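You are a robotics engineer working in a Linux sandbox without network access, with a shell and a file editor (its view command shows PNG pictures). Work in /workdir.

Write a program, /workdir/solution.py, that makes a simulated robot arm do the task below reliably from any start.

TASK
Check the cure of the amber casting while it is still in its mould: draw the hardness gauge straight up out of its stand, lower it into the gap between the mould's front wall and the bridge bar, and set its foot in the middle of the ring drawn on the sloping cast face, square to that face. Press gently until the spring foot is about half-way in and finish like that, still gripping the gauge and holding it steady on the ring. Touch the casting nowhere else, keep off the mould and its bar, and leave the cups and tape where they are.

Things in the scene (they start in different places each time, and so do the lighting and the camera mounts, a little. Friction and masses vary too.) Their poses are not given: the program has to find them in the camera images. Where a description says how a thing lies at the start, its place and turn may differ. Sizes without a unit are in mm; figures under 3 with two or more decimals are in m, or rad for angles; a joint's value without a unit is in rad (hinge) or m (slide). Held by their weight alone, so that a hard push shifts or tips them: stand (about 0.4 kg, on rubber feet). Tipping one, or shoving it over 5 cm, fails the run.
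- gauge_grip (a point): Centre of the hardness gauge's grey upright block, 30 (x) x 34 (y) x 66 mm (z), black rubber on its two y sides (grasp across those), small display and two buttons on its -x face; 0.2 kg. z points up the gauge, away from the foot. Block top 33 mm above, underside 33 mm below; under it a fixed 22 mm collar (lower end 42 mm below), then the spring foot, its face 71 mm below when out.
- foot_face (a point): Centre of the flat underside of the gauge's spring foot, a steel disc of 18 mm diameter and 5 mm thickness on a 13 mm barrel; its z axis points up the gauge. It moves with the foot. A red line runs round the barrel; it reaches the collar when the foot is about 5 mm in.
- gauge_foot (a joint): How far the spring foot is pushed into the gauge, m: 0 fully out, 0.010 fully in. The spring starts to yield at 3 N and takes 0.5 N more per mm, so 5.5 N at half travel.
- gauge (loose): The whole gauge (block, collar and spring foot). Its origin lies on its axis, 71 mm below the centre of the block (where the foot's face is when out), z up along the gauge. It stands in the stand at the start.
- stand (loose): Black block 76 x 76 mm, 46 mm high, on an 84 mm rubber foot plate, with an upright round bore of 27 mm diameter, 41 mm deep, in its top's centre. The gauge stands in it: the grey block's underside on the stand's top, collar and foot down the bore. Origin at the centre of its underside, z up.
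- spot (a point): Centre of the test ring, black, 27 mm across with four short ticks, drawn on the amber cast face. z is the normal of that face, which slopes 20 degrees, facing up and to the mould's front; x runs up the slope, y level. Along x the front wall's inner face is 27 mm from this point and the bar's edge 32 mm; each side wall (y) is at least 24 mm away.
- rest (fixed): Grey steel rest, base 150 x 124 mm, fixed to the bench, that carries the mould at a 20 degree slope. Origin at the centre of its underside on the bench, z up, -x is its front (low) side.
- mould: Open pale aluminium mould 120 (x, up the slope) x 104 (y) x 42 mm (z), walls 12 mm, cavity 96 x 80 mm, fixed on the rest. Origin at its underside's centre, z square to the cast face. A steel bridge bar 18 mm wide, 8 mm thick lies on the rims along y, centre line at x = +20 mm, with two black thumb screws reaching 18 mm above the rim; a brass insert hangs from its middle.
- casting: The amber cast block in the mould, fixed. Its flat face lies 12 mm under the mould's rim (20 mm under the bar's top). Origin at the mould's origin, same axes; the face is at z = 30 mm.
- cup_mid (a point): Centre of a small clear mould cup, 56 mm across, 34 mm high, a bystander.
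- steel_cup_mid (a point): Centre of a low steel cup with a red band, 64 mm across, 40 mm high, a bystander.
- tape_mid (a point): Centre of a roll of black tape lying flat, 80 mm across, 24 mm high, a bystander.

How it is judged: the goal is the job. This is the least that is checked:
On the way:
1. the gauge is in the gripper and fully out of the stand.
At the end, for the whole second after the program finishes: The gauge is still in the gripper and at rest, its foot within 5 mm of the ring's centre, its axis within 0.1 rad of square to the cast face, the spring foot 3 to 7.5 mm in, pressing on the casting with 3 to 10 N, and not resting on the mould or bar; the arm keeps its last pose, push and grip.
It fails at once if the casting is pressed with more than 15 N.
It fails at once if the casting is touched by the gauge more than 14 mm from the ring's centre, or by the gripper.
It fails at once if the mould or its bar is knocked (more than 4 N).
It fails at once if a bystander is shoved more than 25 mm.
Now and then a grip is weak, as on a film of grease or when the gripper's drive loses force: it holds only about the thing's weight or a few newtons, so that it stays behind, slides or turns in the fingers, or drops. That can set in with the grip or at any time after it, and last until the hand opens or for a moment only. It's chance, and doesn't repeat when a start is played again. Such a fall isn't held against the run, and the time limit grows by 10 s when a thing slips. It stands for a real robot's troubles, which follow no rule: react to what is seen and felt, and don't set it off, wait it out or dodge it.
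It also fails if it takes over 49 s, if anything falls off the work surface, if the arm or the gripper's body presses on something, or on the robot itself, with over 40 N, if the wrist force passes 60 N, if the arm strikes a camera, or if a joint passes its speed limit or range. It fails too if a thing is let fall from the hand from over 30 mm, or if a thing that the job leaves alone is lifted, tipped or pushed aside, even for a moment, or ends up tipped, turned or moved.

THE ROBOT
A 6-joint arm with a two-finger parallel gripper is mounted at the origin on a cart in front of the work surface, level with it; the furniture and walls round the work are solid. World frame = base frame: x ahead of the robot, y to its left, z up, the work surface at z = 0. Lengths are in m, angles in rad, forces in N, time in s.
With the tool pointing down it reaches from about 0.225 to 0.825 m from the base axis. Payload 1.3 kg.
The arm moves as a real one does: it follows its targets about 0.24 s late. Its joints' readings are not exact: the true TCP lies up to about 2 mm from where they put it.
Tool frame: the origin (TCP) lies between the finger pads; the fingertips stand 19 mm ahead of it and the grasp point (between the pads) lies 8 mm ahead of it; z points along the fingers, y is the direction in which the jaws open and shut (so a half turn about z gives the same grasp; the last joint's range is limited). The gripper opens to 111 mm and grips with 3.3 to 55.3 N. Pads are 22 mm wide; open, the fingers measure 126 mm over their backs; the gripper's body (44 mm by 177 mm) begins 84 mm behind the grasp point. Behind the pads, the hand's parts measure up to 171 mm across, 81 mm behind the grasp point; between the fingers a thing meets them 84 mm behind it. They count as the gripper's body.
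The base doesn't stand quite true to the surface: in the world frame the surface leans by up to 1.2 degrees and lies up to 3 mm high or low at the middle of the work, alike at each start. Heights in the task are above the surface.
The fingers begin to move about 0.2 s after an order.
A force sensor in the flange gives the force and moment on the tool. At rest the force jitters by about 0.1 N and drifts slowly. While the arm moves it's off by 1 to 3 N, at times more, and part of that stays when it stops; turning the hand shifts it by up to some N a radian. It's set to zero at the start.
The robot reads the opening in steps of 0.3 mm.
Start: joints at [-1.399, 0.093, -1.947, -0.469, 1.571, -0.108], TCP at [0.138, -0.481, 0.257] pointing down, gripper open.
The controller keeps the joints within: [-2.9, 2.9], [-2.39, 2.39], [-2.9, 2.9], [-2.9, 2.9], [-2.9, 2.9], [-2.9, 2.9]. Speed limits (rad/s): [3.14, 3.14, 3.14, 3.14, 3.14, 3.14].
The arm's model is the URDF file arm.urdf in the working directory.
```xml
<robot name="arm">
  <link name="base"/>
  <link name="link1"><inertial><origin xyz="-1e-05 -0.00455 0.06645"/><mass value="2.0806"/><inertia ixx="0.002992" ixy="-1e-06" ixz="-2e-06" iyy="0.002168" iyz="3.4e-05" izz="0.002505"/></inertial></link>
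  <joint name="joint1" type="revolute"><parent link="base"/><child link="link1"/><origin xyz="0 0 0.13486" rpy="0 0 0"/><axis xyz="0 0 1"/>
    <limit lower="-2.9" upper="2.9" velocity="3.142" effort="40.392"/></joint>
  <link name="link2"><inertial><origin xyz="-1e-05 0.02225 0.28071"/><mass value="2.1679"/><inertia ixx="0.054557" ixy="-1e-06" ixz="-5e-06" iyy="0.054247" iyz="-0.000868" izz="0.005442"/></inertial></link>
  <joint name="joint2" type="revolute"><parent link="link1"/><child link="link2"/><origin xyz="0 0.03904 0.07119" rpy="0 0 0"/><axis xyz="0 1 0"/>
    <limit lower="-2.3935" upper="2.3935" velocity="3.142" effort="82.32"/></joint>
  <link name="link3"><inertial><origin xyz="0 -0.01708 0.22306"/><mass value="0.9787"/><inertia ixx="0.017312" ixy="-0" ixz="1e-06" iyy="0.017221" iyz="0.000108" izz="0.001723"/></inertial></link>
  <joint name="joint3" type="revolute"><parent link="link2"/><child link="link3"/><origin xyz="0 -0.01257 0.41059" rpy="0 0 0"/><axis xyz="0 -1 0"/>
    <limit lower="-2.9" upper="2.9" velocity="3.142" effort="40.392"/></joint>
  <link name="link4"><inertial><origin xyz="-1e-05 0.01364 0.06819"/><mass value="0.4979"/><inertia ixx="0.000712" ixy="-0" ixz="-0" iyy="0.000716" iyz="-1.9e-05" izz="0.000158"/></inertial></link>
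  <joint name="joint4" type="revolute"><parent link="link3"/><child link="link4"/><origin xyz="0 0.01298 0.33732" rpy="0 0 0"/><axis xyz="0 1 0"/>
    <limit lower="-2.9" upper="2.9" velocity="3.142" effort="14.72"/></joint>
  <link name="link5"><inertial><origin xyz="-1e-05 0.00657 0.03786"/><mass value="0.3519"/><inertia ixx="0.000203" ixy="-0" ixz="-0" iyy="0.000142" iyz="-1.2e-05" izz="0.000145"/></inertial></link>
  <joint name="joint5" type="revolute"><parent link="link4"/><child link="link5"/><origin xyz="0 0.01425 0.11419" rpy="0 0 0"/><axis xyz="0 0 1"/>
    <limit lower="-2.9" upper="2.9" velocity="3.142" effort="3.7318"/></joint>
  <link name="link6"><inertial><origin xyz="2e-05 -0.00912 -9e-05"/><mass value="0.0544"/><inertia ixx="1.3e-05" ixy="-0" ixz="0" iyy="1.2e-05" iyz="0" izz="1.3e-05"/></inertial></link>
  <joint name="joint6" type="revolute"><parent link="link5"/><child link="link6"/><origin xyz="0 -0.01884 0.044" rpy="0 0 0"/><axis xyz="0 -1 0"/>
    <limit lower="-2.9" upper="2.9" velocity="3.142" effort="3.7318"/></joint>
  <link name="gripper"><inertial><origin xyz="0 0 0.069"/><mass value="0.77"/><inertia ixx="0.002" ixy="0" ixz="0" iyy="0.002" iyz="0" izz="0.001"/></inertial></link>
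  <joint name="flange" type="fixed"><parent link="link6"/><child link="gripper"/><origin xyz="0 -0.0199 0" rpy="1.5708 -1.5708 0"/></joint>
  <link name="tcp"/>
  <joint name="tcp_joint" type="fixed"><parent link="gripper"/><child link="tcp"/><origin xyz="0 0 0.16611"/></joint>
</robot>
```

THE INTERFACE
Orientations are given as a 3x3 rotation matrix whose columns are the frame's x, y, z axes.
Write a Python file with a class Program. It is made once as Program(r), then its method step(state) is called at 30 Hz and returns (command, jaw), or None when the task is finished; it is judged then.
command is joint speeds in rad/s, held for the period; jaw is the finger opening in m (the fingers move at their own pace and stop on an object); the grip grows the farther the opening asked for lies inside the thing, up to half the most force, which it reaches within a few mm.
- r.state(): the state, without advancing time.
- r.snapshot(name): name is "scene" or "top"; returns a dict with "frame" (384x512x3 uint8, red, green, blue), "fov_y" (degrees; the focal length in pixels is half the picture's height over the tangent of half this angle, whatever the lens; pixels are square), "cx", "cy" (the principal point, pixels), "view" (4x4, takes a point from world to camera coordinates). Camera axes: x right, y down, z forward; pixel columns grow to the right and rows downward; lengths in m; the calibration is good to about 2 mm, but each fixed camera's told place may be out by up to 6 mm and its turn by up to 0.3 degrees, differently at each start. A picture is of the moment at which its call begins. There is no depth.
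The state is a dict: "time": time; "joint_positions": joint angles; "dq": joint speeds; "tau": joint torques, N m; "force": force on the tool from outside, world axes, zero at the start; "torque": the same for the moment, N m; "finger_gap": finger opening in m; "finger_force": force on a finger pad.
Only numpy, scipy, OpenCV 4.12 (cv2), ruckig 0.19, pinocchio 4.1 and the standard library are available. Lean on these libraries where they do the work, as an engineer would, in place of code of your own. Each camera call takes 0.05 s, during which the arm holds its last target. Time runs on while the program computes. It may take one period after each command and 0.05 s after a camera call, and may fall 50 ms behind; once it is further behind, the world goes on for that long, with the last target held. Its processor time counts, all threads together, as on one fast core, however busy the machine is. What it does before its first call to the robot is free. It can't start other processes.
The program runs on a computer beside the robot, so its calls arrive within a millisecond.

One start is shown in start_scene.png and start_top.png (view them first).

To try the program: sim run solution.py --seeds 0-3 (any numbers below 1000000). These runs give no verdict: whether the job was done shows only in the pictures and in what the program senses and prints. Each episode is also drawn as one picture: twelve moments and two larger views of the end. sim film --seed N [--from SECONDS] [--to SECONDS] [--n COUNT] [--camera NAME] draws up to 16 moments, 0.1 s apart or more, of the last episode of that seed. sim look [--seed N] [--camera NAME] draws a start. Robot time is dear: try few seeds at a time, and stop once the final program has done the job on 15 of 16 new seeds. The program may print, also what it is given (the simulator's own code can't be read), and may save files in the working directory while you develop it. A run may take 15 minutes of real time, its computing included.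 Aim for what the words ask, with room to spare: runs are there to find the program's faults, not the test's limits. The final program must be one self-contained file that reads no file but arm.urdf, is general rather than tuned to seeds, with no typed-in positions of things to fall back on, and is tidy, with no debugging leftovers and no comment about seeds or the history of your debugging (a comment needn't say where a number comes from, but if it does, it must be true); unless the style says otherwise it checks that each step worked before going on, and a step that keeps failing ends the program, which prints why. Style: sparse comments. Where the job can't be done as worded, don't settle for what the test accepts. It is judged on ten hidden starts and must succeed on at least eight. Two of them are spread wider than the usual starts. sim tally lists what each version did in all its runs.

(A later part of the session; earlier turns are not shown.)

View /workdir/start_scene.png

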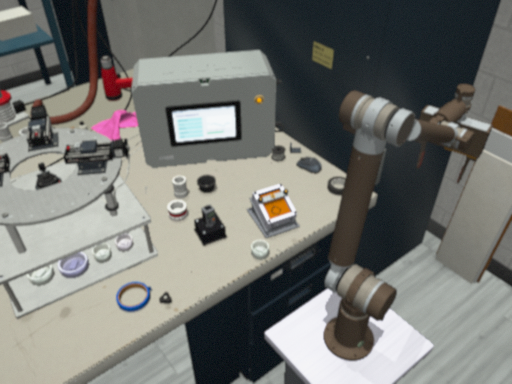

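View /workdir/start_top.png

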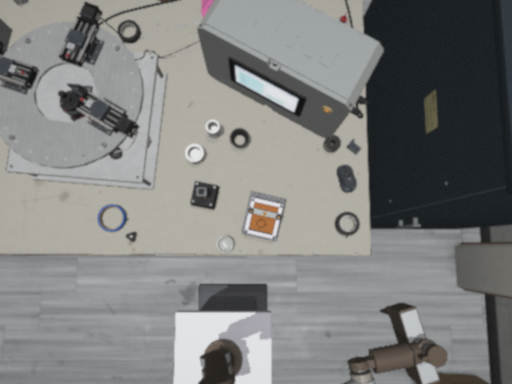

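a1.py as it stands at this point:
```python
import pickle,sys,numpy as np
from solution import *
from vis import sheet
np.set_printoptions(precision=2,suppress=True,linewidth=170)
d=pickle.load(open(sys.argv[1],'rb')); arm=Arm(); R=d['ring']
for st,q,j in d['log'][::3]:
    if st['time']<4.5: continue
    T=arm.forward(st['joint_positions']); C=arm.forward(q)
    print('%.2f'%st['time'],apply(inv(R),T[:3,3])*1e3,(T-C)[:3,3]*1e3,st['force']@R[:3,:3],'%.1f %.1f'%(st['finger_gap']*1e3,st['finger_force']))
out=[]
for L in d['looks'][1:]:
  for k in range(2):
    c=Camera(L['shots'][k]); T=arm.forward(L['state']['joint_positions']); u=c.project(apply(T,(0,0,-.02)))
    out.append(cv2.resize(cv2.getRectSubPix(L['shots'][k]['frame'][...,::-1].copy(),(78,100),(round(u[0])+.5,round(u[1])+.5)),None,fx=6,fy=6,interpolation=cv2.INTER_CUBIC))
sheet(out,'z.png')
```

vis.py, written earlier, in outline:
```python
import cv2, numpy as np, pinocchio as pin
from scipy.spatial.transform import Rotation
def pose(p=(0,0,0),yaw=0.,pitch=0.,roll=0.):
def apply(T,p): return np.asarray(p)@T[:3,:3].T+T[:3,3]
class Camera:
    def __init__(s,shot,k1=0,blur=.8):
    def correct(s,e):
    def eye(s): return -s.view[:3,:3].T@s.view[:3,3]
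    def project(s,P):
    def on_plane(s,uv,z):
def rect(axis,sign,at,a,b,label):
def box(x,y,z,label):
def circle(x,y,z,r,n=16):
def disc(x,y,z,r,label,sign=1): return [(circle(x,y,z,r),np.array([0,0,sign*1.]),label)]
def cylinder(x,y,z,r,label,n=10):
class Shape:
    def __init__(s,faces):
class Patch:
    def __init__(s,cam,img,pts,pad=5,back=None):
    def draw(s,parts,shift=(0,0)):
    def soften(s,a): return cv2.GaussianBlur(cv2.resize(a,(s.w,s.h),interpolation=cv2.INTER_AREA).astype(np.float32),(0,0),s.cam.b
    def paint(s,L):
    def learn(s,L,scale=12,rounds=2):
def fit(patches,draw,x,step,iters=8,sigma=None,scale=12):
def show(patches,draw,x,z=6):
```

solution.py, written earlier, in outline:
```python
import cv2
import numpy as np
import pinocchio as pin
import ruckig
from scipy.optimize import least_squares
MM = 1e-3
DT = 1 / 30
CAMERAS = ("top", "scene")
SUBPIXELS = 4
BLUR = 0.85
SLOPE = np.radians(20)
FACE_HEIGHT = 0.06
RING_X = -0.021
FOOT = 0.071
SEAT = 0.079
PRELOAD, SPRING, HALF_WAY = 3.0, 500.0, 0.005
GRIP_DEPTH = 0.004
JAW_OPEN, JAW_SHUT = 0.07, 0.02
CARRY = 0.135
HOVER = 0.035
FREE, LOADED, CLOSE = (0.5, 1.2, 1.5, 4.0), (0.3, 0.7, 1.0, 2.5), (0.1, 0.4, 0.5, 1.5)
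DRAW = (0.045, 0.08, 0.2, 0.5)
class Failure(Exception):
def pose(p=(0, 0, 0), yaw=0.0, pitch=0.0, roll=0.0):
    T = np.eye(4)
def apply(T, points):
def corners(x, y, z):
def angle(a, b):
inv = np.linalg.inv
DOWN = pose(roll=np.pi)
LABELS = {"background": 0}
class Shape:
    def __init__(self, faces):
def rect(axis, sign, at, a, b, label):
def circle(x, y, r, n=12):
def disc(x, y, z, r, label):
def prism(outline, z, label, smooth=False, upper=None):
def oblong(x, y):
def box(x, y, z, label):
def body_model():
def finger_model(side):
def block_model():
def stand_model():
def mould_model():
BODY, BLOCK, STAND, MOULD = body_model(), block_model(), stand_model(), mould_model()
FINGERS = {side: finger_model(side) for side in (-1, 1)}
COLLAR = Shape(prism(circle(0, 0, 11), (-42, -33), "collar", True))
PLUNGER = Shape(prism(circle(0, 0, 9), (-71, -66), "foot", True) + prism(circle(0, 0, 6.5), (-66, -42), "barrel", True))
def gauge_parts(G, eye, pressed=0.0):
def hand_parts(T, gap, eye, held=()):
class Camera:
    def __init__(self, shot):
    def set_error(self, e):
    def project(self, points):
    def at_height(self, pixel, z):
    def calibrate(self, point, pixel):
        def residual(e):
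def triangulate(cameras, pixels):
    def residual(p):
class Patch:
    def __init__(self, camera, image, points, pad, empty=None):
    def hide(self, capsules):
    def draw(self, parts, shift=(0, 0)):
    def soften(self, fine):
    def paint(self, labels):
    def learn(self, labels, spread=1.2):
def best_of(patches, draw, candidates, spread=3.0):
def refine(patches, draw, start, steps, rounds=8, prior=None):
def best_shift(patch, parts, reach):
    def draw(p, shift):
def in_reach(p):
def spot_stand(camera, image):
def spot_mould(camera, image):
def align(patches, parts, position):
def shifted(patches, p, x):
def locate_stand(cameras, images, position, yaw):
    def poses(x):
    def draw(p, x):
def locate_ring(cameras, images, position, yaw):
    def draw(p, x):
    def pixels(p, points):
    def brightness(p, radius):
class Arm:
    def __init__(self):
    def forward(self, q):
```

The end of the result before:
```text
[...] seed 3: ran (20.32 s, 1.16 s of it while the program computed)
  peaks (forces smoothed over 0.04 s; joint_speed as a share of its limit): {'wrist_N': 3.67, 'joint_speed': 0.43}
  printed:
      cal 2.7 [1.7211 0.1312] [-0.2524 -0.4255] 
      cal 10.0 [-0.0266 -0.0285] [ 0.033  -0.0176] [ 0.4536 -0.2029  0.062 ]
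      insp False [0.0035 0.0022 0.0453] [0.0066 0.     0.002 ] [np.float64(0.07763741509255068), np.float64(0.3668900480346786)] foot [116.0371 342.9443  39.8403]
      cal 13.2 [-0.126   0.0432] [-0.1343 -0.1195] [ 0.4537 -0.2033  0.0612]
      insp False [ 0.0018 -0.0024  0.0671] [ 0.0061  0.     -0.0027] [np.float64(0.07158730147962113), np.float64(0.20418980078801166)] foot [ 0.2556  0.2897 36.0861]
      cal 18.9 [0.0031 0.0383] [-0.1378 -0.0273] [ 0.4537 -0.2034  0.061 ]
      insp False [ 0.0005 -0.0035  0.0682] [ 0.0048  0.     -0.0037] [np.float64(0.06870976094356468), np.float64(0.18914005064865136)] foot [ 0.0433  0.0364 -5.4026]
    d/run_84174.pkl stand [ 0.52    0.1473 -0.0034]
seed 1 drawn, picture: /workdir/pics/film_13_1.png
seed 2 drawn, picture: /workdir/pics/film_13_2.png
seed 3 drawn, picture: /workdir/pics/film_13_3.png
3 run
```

```bash
cd /workdir; python3 a1.py d/run_84174.pkl | awk '($1>6&&$1<9.6)||$1>14'; cat > a2.py <<'E'
import pickle,sys,numpy as np
from solution import *
from vis import sheet,show
def load(f,i):
    d=pickle.load(open(f,'rb')); P=Program(None); L=d['looks'][i]; P.state=L['state']; P.cameras=[Camera(s) for s in L['shots']]
    for c,v in zip(P.cameras,L['views']): c.view=v; c.eye=inv(v)[:3,3]
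    P.images=[s['frame'].astype(np.float32) for s in L['shots']]; P.empty=[s['frame'].astype(np.float32) for s in d['looks'][0]['shots']]; P.grip=L['grip']; P.d=d
    return P
if __name__=='__main__':
  R=[]
  for f in ('85597','74255','84174'):
    for i in (2,3,4):
        P=load('d/run_%s.pkl'%f,i); T=P.tool(); around=apply(T@P.grip,corners((-35,35),(-17,17),(-95,40)))
        draw=lambda p,x: p.draw(hand_parts(T,.034,p.camera.eye,gauge_parts(T@P.grip,p.camera.eye,.005*(i==4))))
        R+=show([P.patch(k,around,4) for k in ((1,) if i!=3 else (0,1))],draw,0,6)
  sheet(R,'z.png')
E
python3 a2.py
```

View /workdir/z.png

View /workdir/pics/film_13_3.png

```text
6.09 [ 96.15 343.89 -15.05] [0.03 0.06 0.11] [-1.41  0.31 -0.31] 69.8 0.0
6.19 [ 96.12 343.89 -15.08] [0.01 0.06 0.06] [-1.06  0.45 -0.31] 64.7 0.0
6.29 [ 96.1  343.88 -15.11] [0.01 0.05 0.03] [-1.35  0.5  -0.34] 50.2 0.0
6.39 [ 96.09 343.97 -15.11] [-0.01  0.13  0.03] [-1.11 -1.13 -1.27] 34.6 1.4
6.49 [ 96.1  344.09 -15.1 ] [-0.01  0.26  0.04] [-1.29  0.4  -0.49] 33.9 27.6
6.59 [ 96.11 344.08 -15.1 ] [-0.    0.25  0.04] [-1.06  0.66 -0.07] 33.9 27.6
6.69 [ 96.11 344.08 -15.1 ] [-0.    0.25  0.05] [-1.47  0.83 -0.23] 33.9 27.6
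6.79 [ 96.11 344.09 -15.1 ] [-0.01  0.25  0.04] [-1.24  0.91 -0.15] 33.9 27.6
6.89 [ 96.1  344.08 -15.1 ] [-0.01  0.25 -0.06] [-1.21  0.68 -0.27] 33.9 27.6
6.99 [ 96.1  344.09 -15.1 ] [-0.01  0.25 -0.77] [-1.2   0.67 -0.39] 33.9 27.6
7.09 [ 96.1 344.1 -15.1] [-0.01  0.26 -2.27] [-1.14  0.63 -0.32] 33.9 27.6
7.19 [ 96.1 344.1 -15.1] [-0.02  0.26 -4.57] [-1.45  0.83 -0.3 ] 33.9 27.6
7.29 [ 96.05 344.09 -15.09] [-0.07  0.25 -7.67] [-0.58  0.68 -0.21] 33.9 27.6
7.39 [ 94.95 343.82 -14.74] [ -1.19  -0.11 -11.61] [-0.62  0.56 -0.38] 33.9 27.6
7.49 [ 93.05 343.5  -13.41] [ -3.4   -0.62 -15.44] [-1.79  0.22 -3.36] 33.9 27.6
7.59 [ 93.65 343.4   -9.76] [ -4.07  -0.78 -16.31] [-2.46  0.2  -3.19] 33.9 27.6
7.69 [ 96.39 343.4   -4.91] [ -3.16  -0.71 -15.31] [-3.04 -0.11 -3.08] 33.9 27.6
7.79 [ 99.87 343.54   0.33] [ -1.69  -0.44 -13.7 ] [-2.86 -0.36 -2.43] 33.9 27.6
7.89 [102.35 343.6    5.07] [ -0.99  -0.32 -12.79] [-2.48 -0.09 -2.02] 33.9 27.6
7.99 [104.42 343.72   9.57] [ -0.6   -0.16 -11.66] [-3.04  0.34 -2.48] 33.9 27.6
8.09 [106.25 343.79  13.82] [ -0.34  -0.07 -10.04] [-2.16  0.29 -2.66] 33.9 27.7
8.19 [107.79 343.85  17.61] [-0.19  0.   -8.15] [-2.71 -0.4  -2.92] 33.9 27.7
8.29 [109.02 343.88  20.78] [-0.12  0.03 -6.14] [-2.46  0.51 -2.3 ] 33.9 27.6
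8.39 [109.96 343.89  23.26] [-0.1   0.05 -4.1 ] [-2.59 -0.42 -2.24] 33.9 27.6
8.49 [110.62 343.91  25.03] [-0.08  0.07 -2.28] [-2.63  0.15 -3.05] 33.9 27.6
8.59 [111.   343.91  26.09] [-0.08  0.07 -2.09] [-2.32  0.36 -3.09] 33.9 27.7
8.69 [111.13 343.9   26.68] [-0.16  0.06 -7.63] [-2.39  0.56 -2.99] 33.9 27.6
8.79 [111.32 343.86  28.03] [ -0.44  -0.01 -19.42] [-2.59  0.49 -3.2 ] 33.9 27.6
8.89 [112.8  343.74  32.56] [ -0.59  -0.15 -33.89] [-2.43  0.07 -3.78] 33.9 27.7
8.99 [116.53 343.5   42.  ] [ -0.29  -0.36 -44.46] [-1.7  -0.36 -3.52] 33.9 27.7
9.09 [122.09 343.28  55.96] [  0.17  -0.54 -46.14] [-1.8   0.59 -3.25] 33.9 27.6
9.19 [128.65 343.25  72.33] [  0.74  -0.53 -38.35] [-1.96  0.09 -2.2 ] 33.9 27.6
9.29 [134.61 343.26  87.73] [  1.07  -0.49 -25.02] [-2.62 -0.05 -1.64] 33.9 27.6
9.39 [138.75 343.26  99.3 ] [  1.    -0.49 -12.87] [-2.89 -0.29 -2.17] 33.9 27.6
9.49 [140.7  343.33 105.9 ] [ 0.57 -0.45 -6.  ] [-2.06 -0.03 -2.  ] 33.9 27.6
9.59 [141.15 343.36 108.75] [ 0.03 -0.47 -3.17] [-2.61  0.03 -2.25] 33.9 27.6
14.10 [-0.1   0.19 86.82] [-1.77 -0.08  4.26] [-2.68  0.77 -2.65] 33.9 27.7
14.20 [-0.02  0.13 84.36] [-0.85 -0.06  1.97] [-2.24  0.56 -3.14] 33.9 27.7
14.30 [ 0.07  0.08 83.2 ] [-0.38 -0.08  0.92] [-1.95  0.42 -2.84] 33.9 27.7
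14.40 [ 0.1   0.06 82.67] [-0.16 -0.07  0.43] [-2.09  0.08 -2.86] 33.9 27.7
14.50 [ 0.11  0.05 82.43] [-0.07 -0.07  0.2 ] [-2.1   0.36 -2.86] 33.9 27.7
14.60 [ 0.08  0.06 82.3 ] [-0.05 -0.06  0.07] [-2.43  0.32 -2.68] 33.9 27.7
14.70 [ 0.06  0.07 82.22] [-0.05 -0.06 -0.01] [-2.34  0.48 -2.58] 33.9 27.7
14.80 [ 0.05  0.08 82.18] [-0.04 -0.05 -0.05] [-2.25  0.35 -2.69] 33.9 27.7
14.90 [ 0.04  0.09 82.16] [-0.16 -0.05  0.24] [-2.55  0.28 -2.73] 33.9 27.7
15.00 [ 0.04  0.08 82.1 ] [-0.31 -0.07  0.66] [-2.43  0.46 -2.69] 33.9 27.7
15.10 [ 0.05  0.08 81.87] [-0.39 -0.07  0.92] [-2.37  0.14 -2.42] 33.9 27.6
15.20 [ 0.06  0.08 81.5 ] [-0.43 -0.07  1.04] [-2.09  0.17 -2.57] 33.9 27.7
15.30 [ 0.08  0.08 81.07] [-0.43 -0.08  1.11] [-2.17  0.2  -2.48] 33.9 27.7
15.40 [ 0.06  0.04 80.6 ] [-0.46 -0.12  1.13] [-2.14  0.43 -2.75] 33.9 27.7
15.50 [ 0.08  0.04 80.12] [-0.44 -0.12  1.16] [-1.82  0.44 -2.76] 33.9 27.7
15.60 [ 0.11  0.04 79.64] [-0.42 -0.11  1.19] [-2.1   0.62 -3.01] 33.9 27.7
15.70 [ 0.14  0.04 79.15] [-0.4  -0.11  1.2 ] [-1.47  0.23 -2.82] 33.9 27.7
15.80 [ 0.11 -0.01 78.65] [-0.42 -0.17  1.2 ] [-1.65  0.17 -2.75] 33.9 27.6
15.90 [ 0.14 -0.   78.17] [-0.4  -0.16  1.22] [-2.2   0.34 -2.55] 33.9 27.7
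16.00 [ 0.12  0.04 77.67] [-0.43 -0.11  1.21] [-1.47 -0.05 -2.58] 33.9 27.7
16.10 [-0.26  0.31 76.94] [-0.73  0.13  0.88] [-2.19  0.44 -3.19] 33.9 27.7
16.20 [-0.21  0.24 76.52] [-0.69  0.06  0.96] [-2.04  0.27 -2.61] 33.9 27.6
16.30 [-0.2   0.24 76.01] [-0.69  0.06  0.96] [-1.81  0.17 -2.25] 33.9 27.7
16.40 [-0.19  0.26 75.51] [-0.68  0.08  0.96] [-2.37  0.04 -2.37] 33.9 27.7
16.50 [-0.17  0.27 75.02] [-0.66  0.09  0.98] [-2.19  0.28 -2.44] 33.9 27.7
16.60 [ 0.13  0.06 74.86] [-0.48 -0.1   1.4 ] [-2.51  0.85 -1.12] 33.9 27.7
16.70 [ 0.54 -0.11 74.79] [-0.23 -0.25  1.94] [-2.17  0.46  0.9 ] 33.9 27.7
16.80 [ 0.63 -0.15 74.35] [-0.17 -0.28  2.03] [-1.95  0.55  0.38] 33.9 27.7
16.90 [ 0.63 -0.15 73.8 ] [-0.14 -0.29  1.99] [-1.71  0.61  1.07] 33.9 27.7
17.00 [ 0.58 -0.13 73.2 ] [-0.16 -0.27  1.88] [-1.43  0.55  1.6 ] 33.9 27.7
17.10 [ 0.47 -0.1  72.57] [-0.22 -0.24  1.71] [-1.21  0.59  1.77] 33.9 27.7
17.20 [ 0.38 -0.07 71.97] [-0.27 -0.22  1.59] [-1.06  0.9   1.99] 33.9 27.7
17.30 [ 0.32 -0.05 71.4 ] [-0.31 -0.2   1.5 ] [-1.2   0.47  2.15] 33.9 27.7
17.40 [ 0.24 -0.03 70.82] [-0.24 -0.17  1.09] [-1.8   0.7   2.22] 33.9 27.7
17.50 [ 0.15  0.01 70.28] [-0.15 -0.13  0.55] [-1.62  0.62  2.27] 33.9 27.7
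17.60 [ 0.13  0.01 69.97] [-0.06 -0.11  0.25] [-1.31  0.75  2.32] 33.9 27.7
17.70 [ 0.09  0.02 69.8 ] [-0.04 -0.1   0.08] [-1.21  0.7   2.21] 33.9 27.7
17.80 [ 0.1   0.02 69.74] [-0.01 -0.1   0.03] [-1.41  0.7   2.5 ] 33.9 27.7
17.90 [ 0.1   0.02 69.71] [ 0.  -0.1 -0. ] [-1.44  0.46  2.43] 33.9 27.7
18.00 [ 0.1   0.02 69.69] [ 0.01 -0.1  -0.02] [-1.23  0.66  2.33] 33.9 27.6
18.10 [ 0.07  0.03 69.65] [-0.01 -0.09 -0.07] [-1.52  0.57  2.29] 33.9 27.7
18.20 [ 0.07  0.04 69.64] [-0.01 -0.09 -0.08] [-1.27  0.64  2.45] 33.9 27.7
18.30 [ 0.07  0.04 69.64] [-0.01 -0.08 -0.08] [-1.32  0.7   2.07] 33.9 27.6
18.40 [ 0.07  0.03 69.64] [-0.01 -0.09 -0.08] [-1.35  0.51  2.35] 33.9 27.7
18.50 [ 0.07  0.04 69.64] [-0.01 -0.08 -0.08] [-1.37  0.62  2.32] 33.9 27.7
18.60 [ 0.07  0.04 69.65] [-0.01 -0.08 -0.07] [-1.37  0.59  2.3 ] 33.9 27.7
18.70 [ 0.07  0.04 69.64] [-0.01 -0.09 -0.08] [-1.37  0.61  2.29] 33.9 27.7
18.80 [ 0.07  0.03 69.64] [-0.01 -0.09 -0.08] [-1.38  0.61  2.43] 33.9 27.7
Traceback (most recent call last):
  File "/workdir/a2.py", line 15, in <module>
    R+=show([P.patch(k,around,4) for k in ((1,) if i!=3 else (0,1))],draw,0,6)
       ~~~~^^^^^^^^^^^^^^^^^^^^^^^^^^^^^^^^^^^^^^^^^^^^^^^^^^^^^^^^^^^^^^^^^^^
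  File "/workdir/vis.py", line 92, in show
    t=np.vstack([p.img,m,(128+2*(p.img-m))*(.5+.5*p.mask[...,None])]); R.append(cv2.resize(np.clip(t,0,255).astype(np.uint8)[...,::-1],None,fx=z,fy=z,interpolation=cv2.INTER_CUBIC))
                 ^^^^^
AttributeError: 'Patch' object has no attribute 'img'
```

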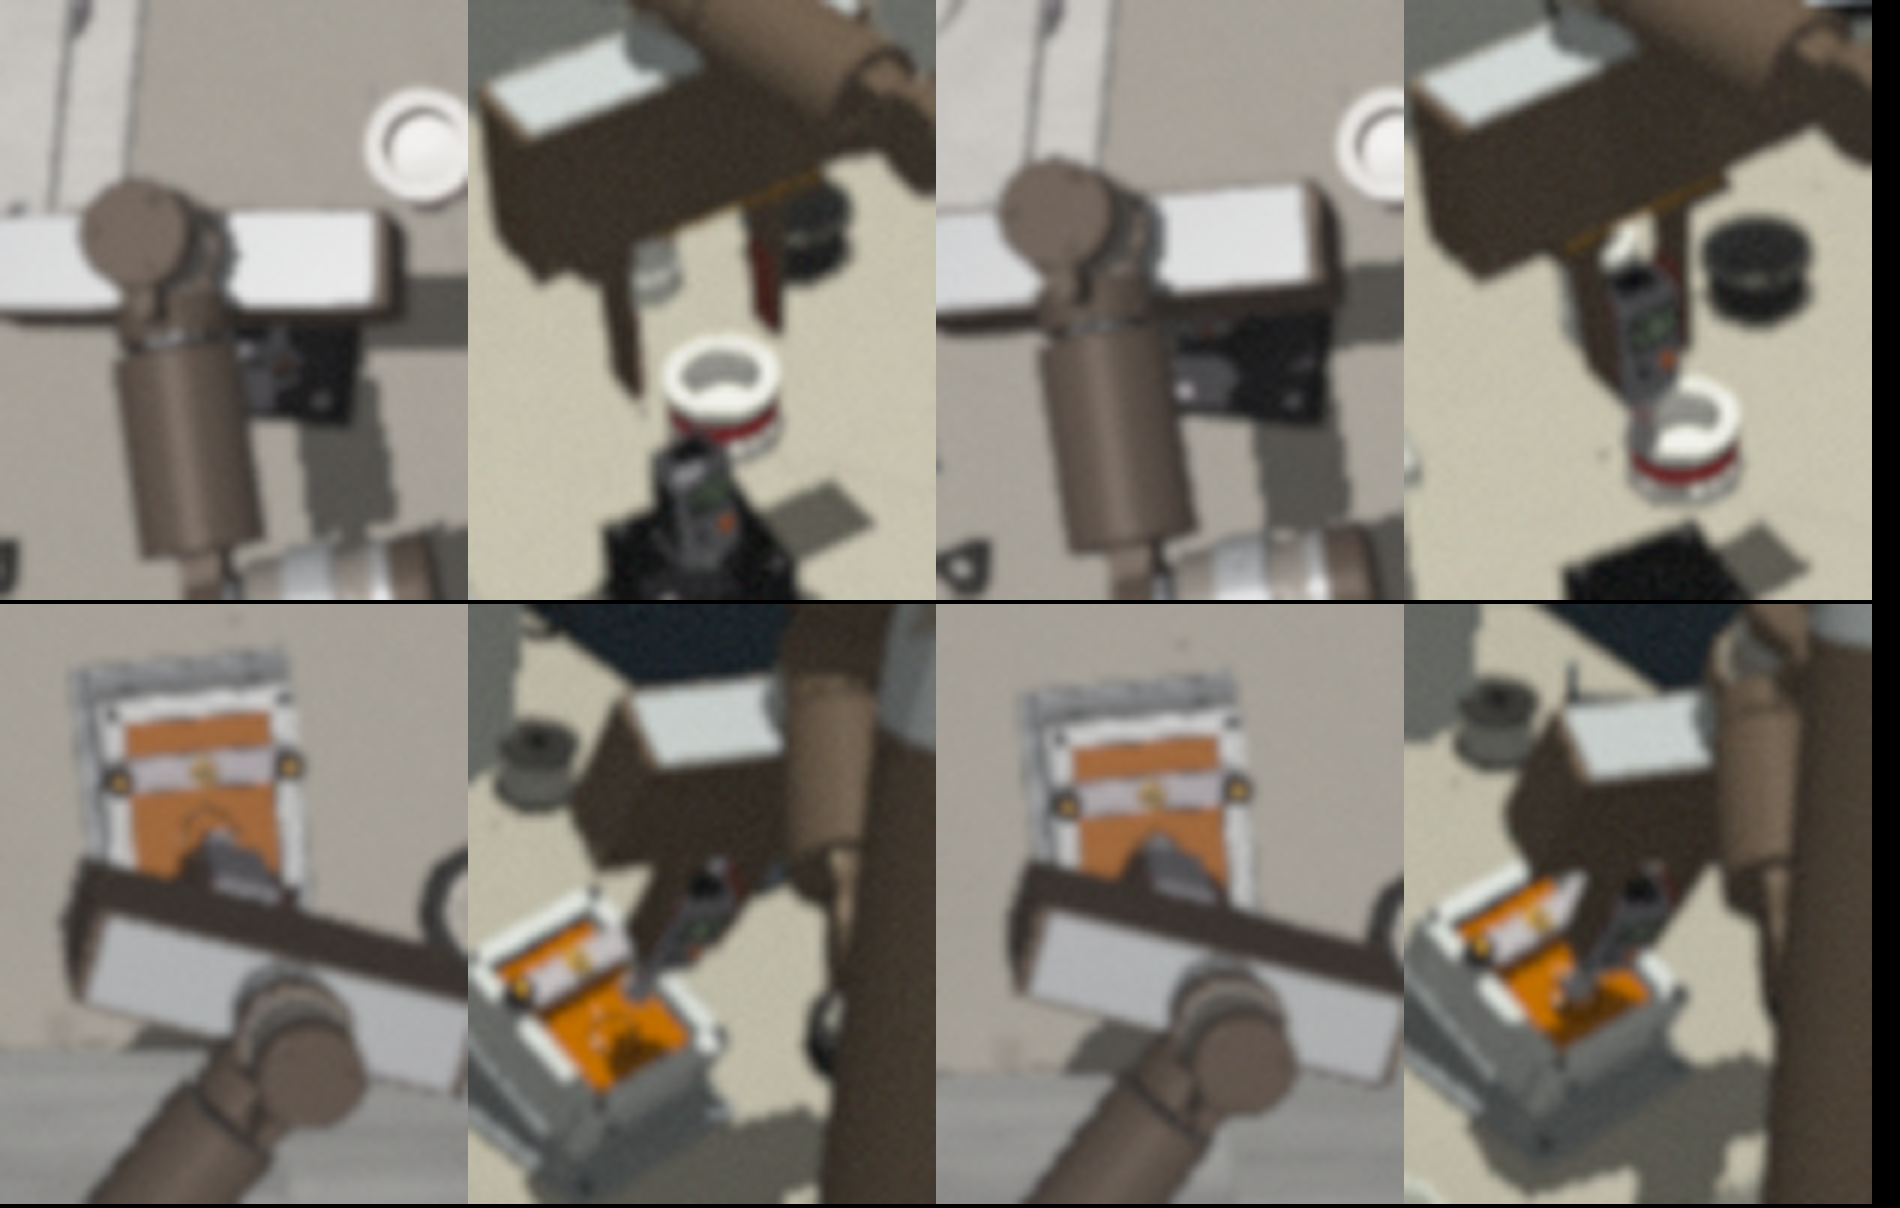

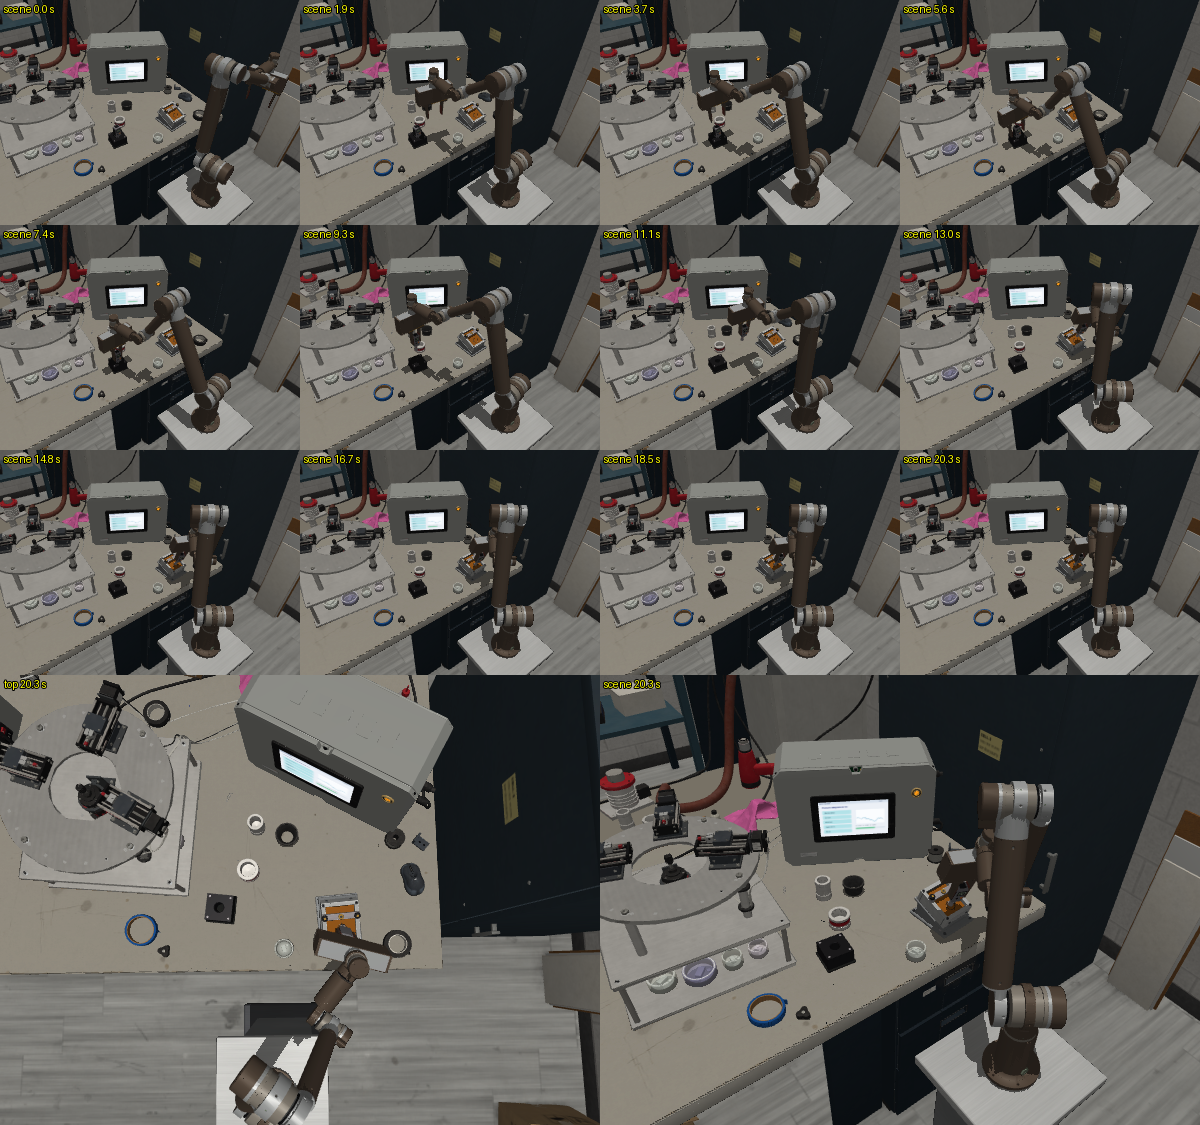

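```bash
cd /workdir; sed -i 's/p\.img,m,(128+2\*(p\.img-m))/p.image,m,(128+2*(p.image-m))/' vis.py; python3 a2.py
```

View /workdir/z.png

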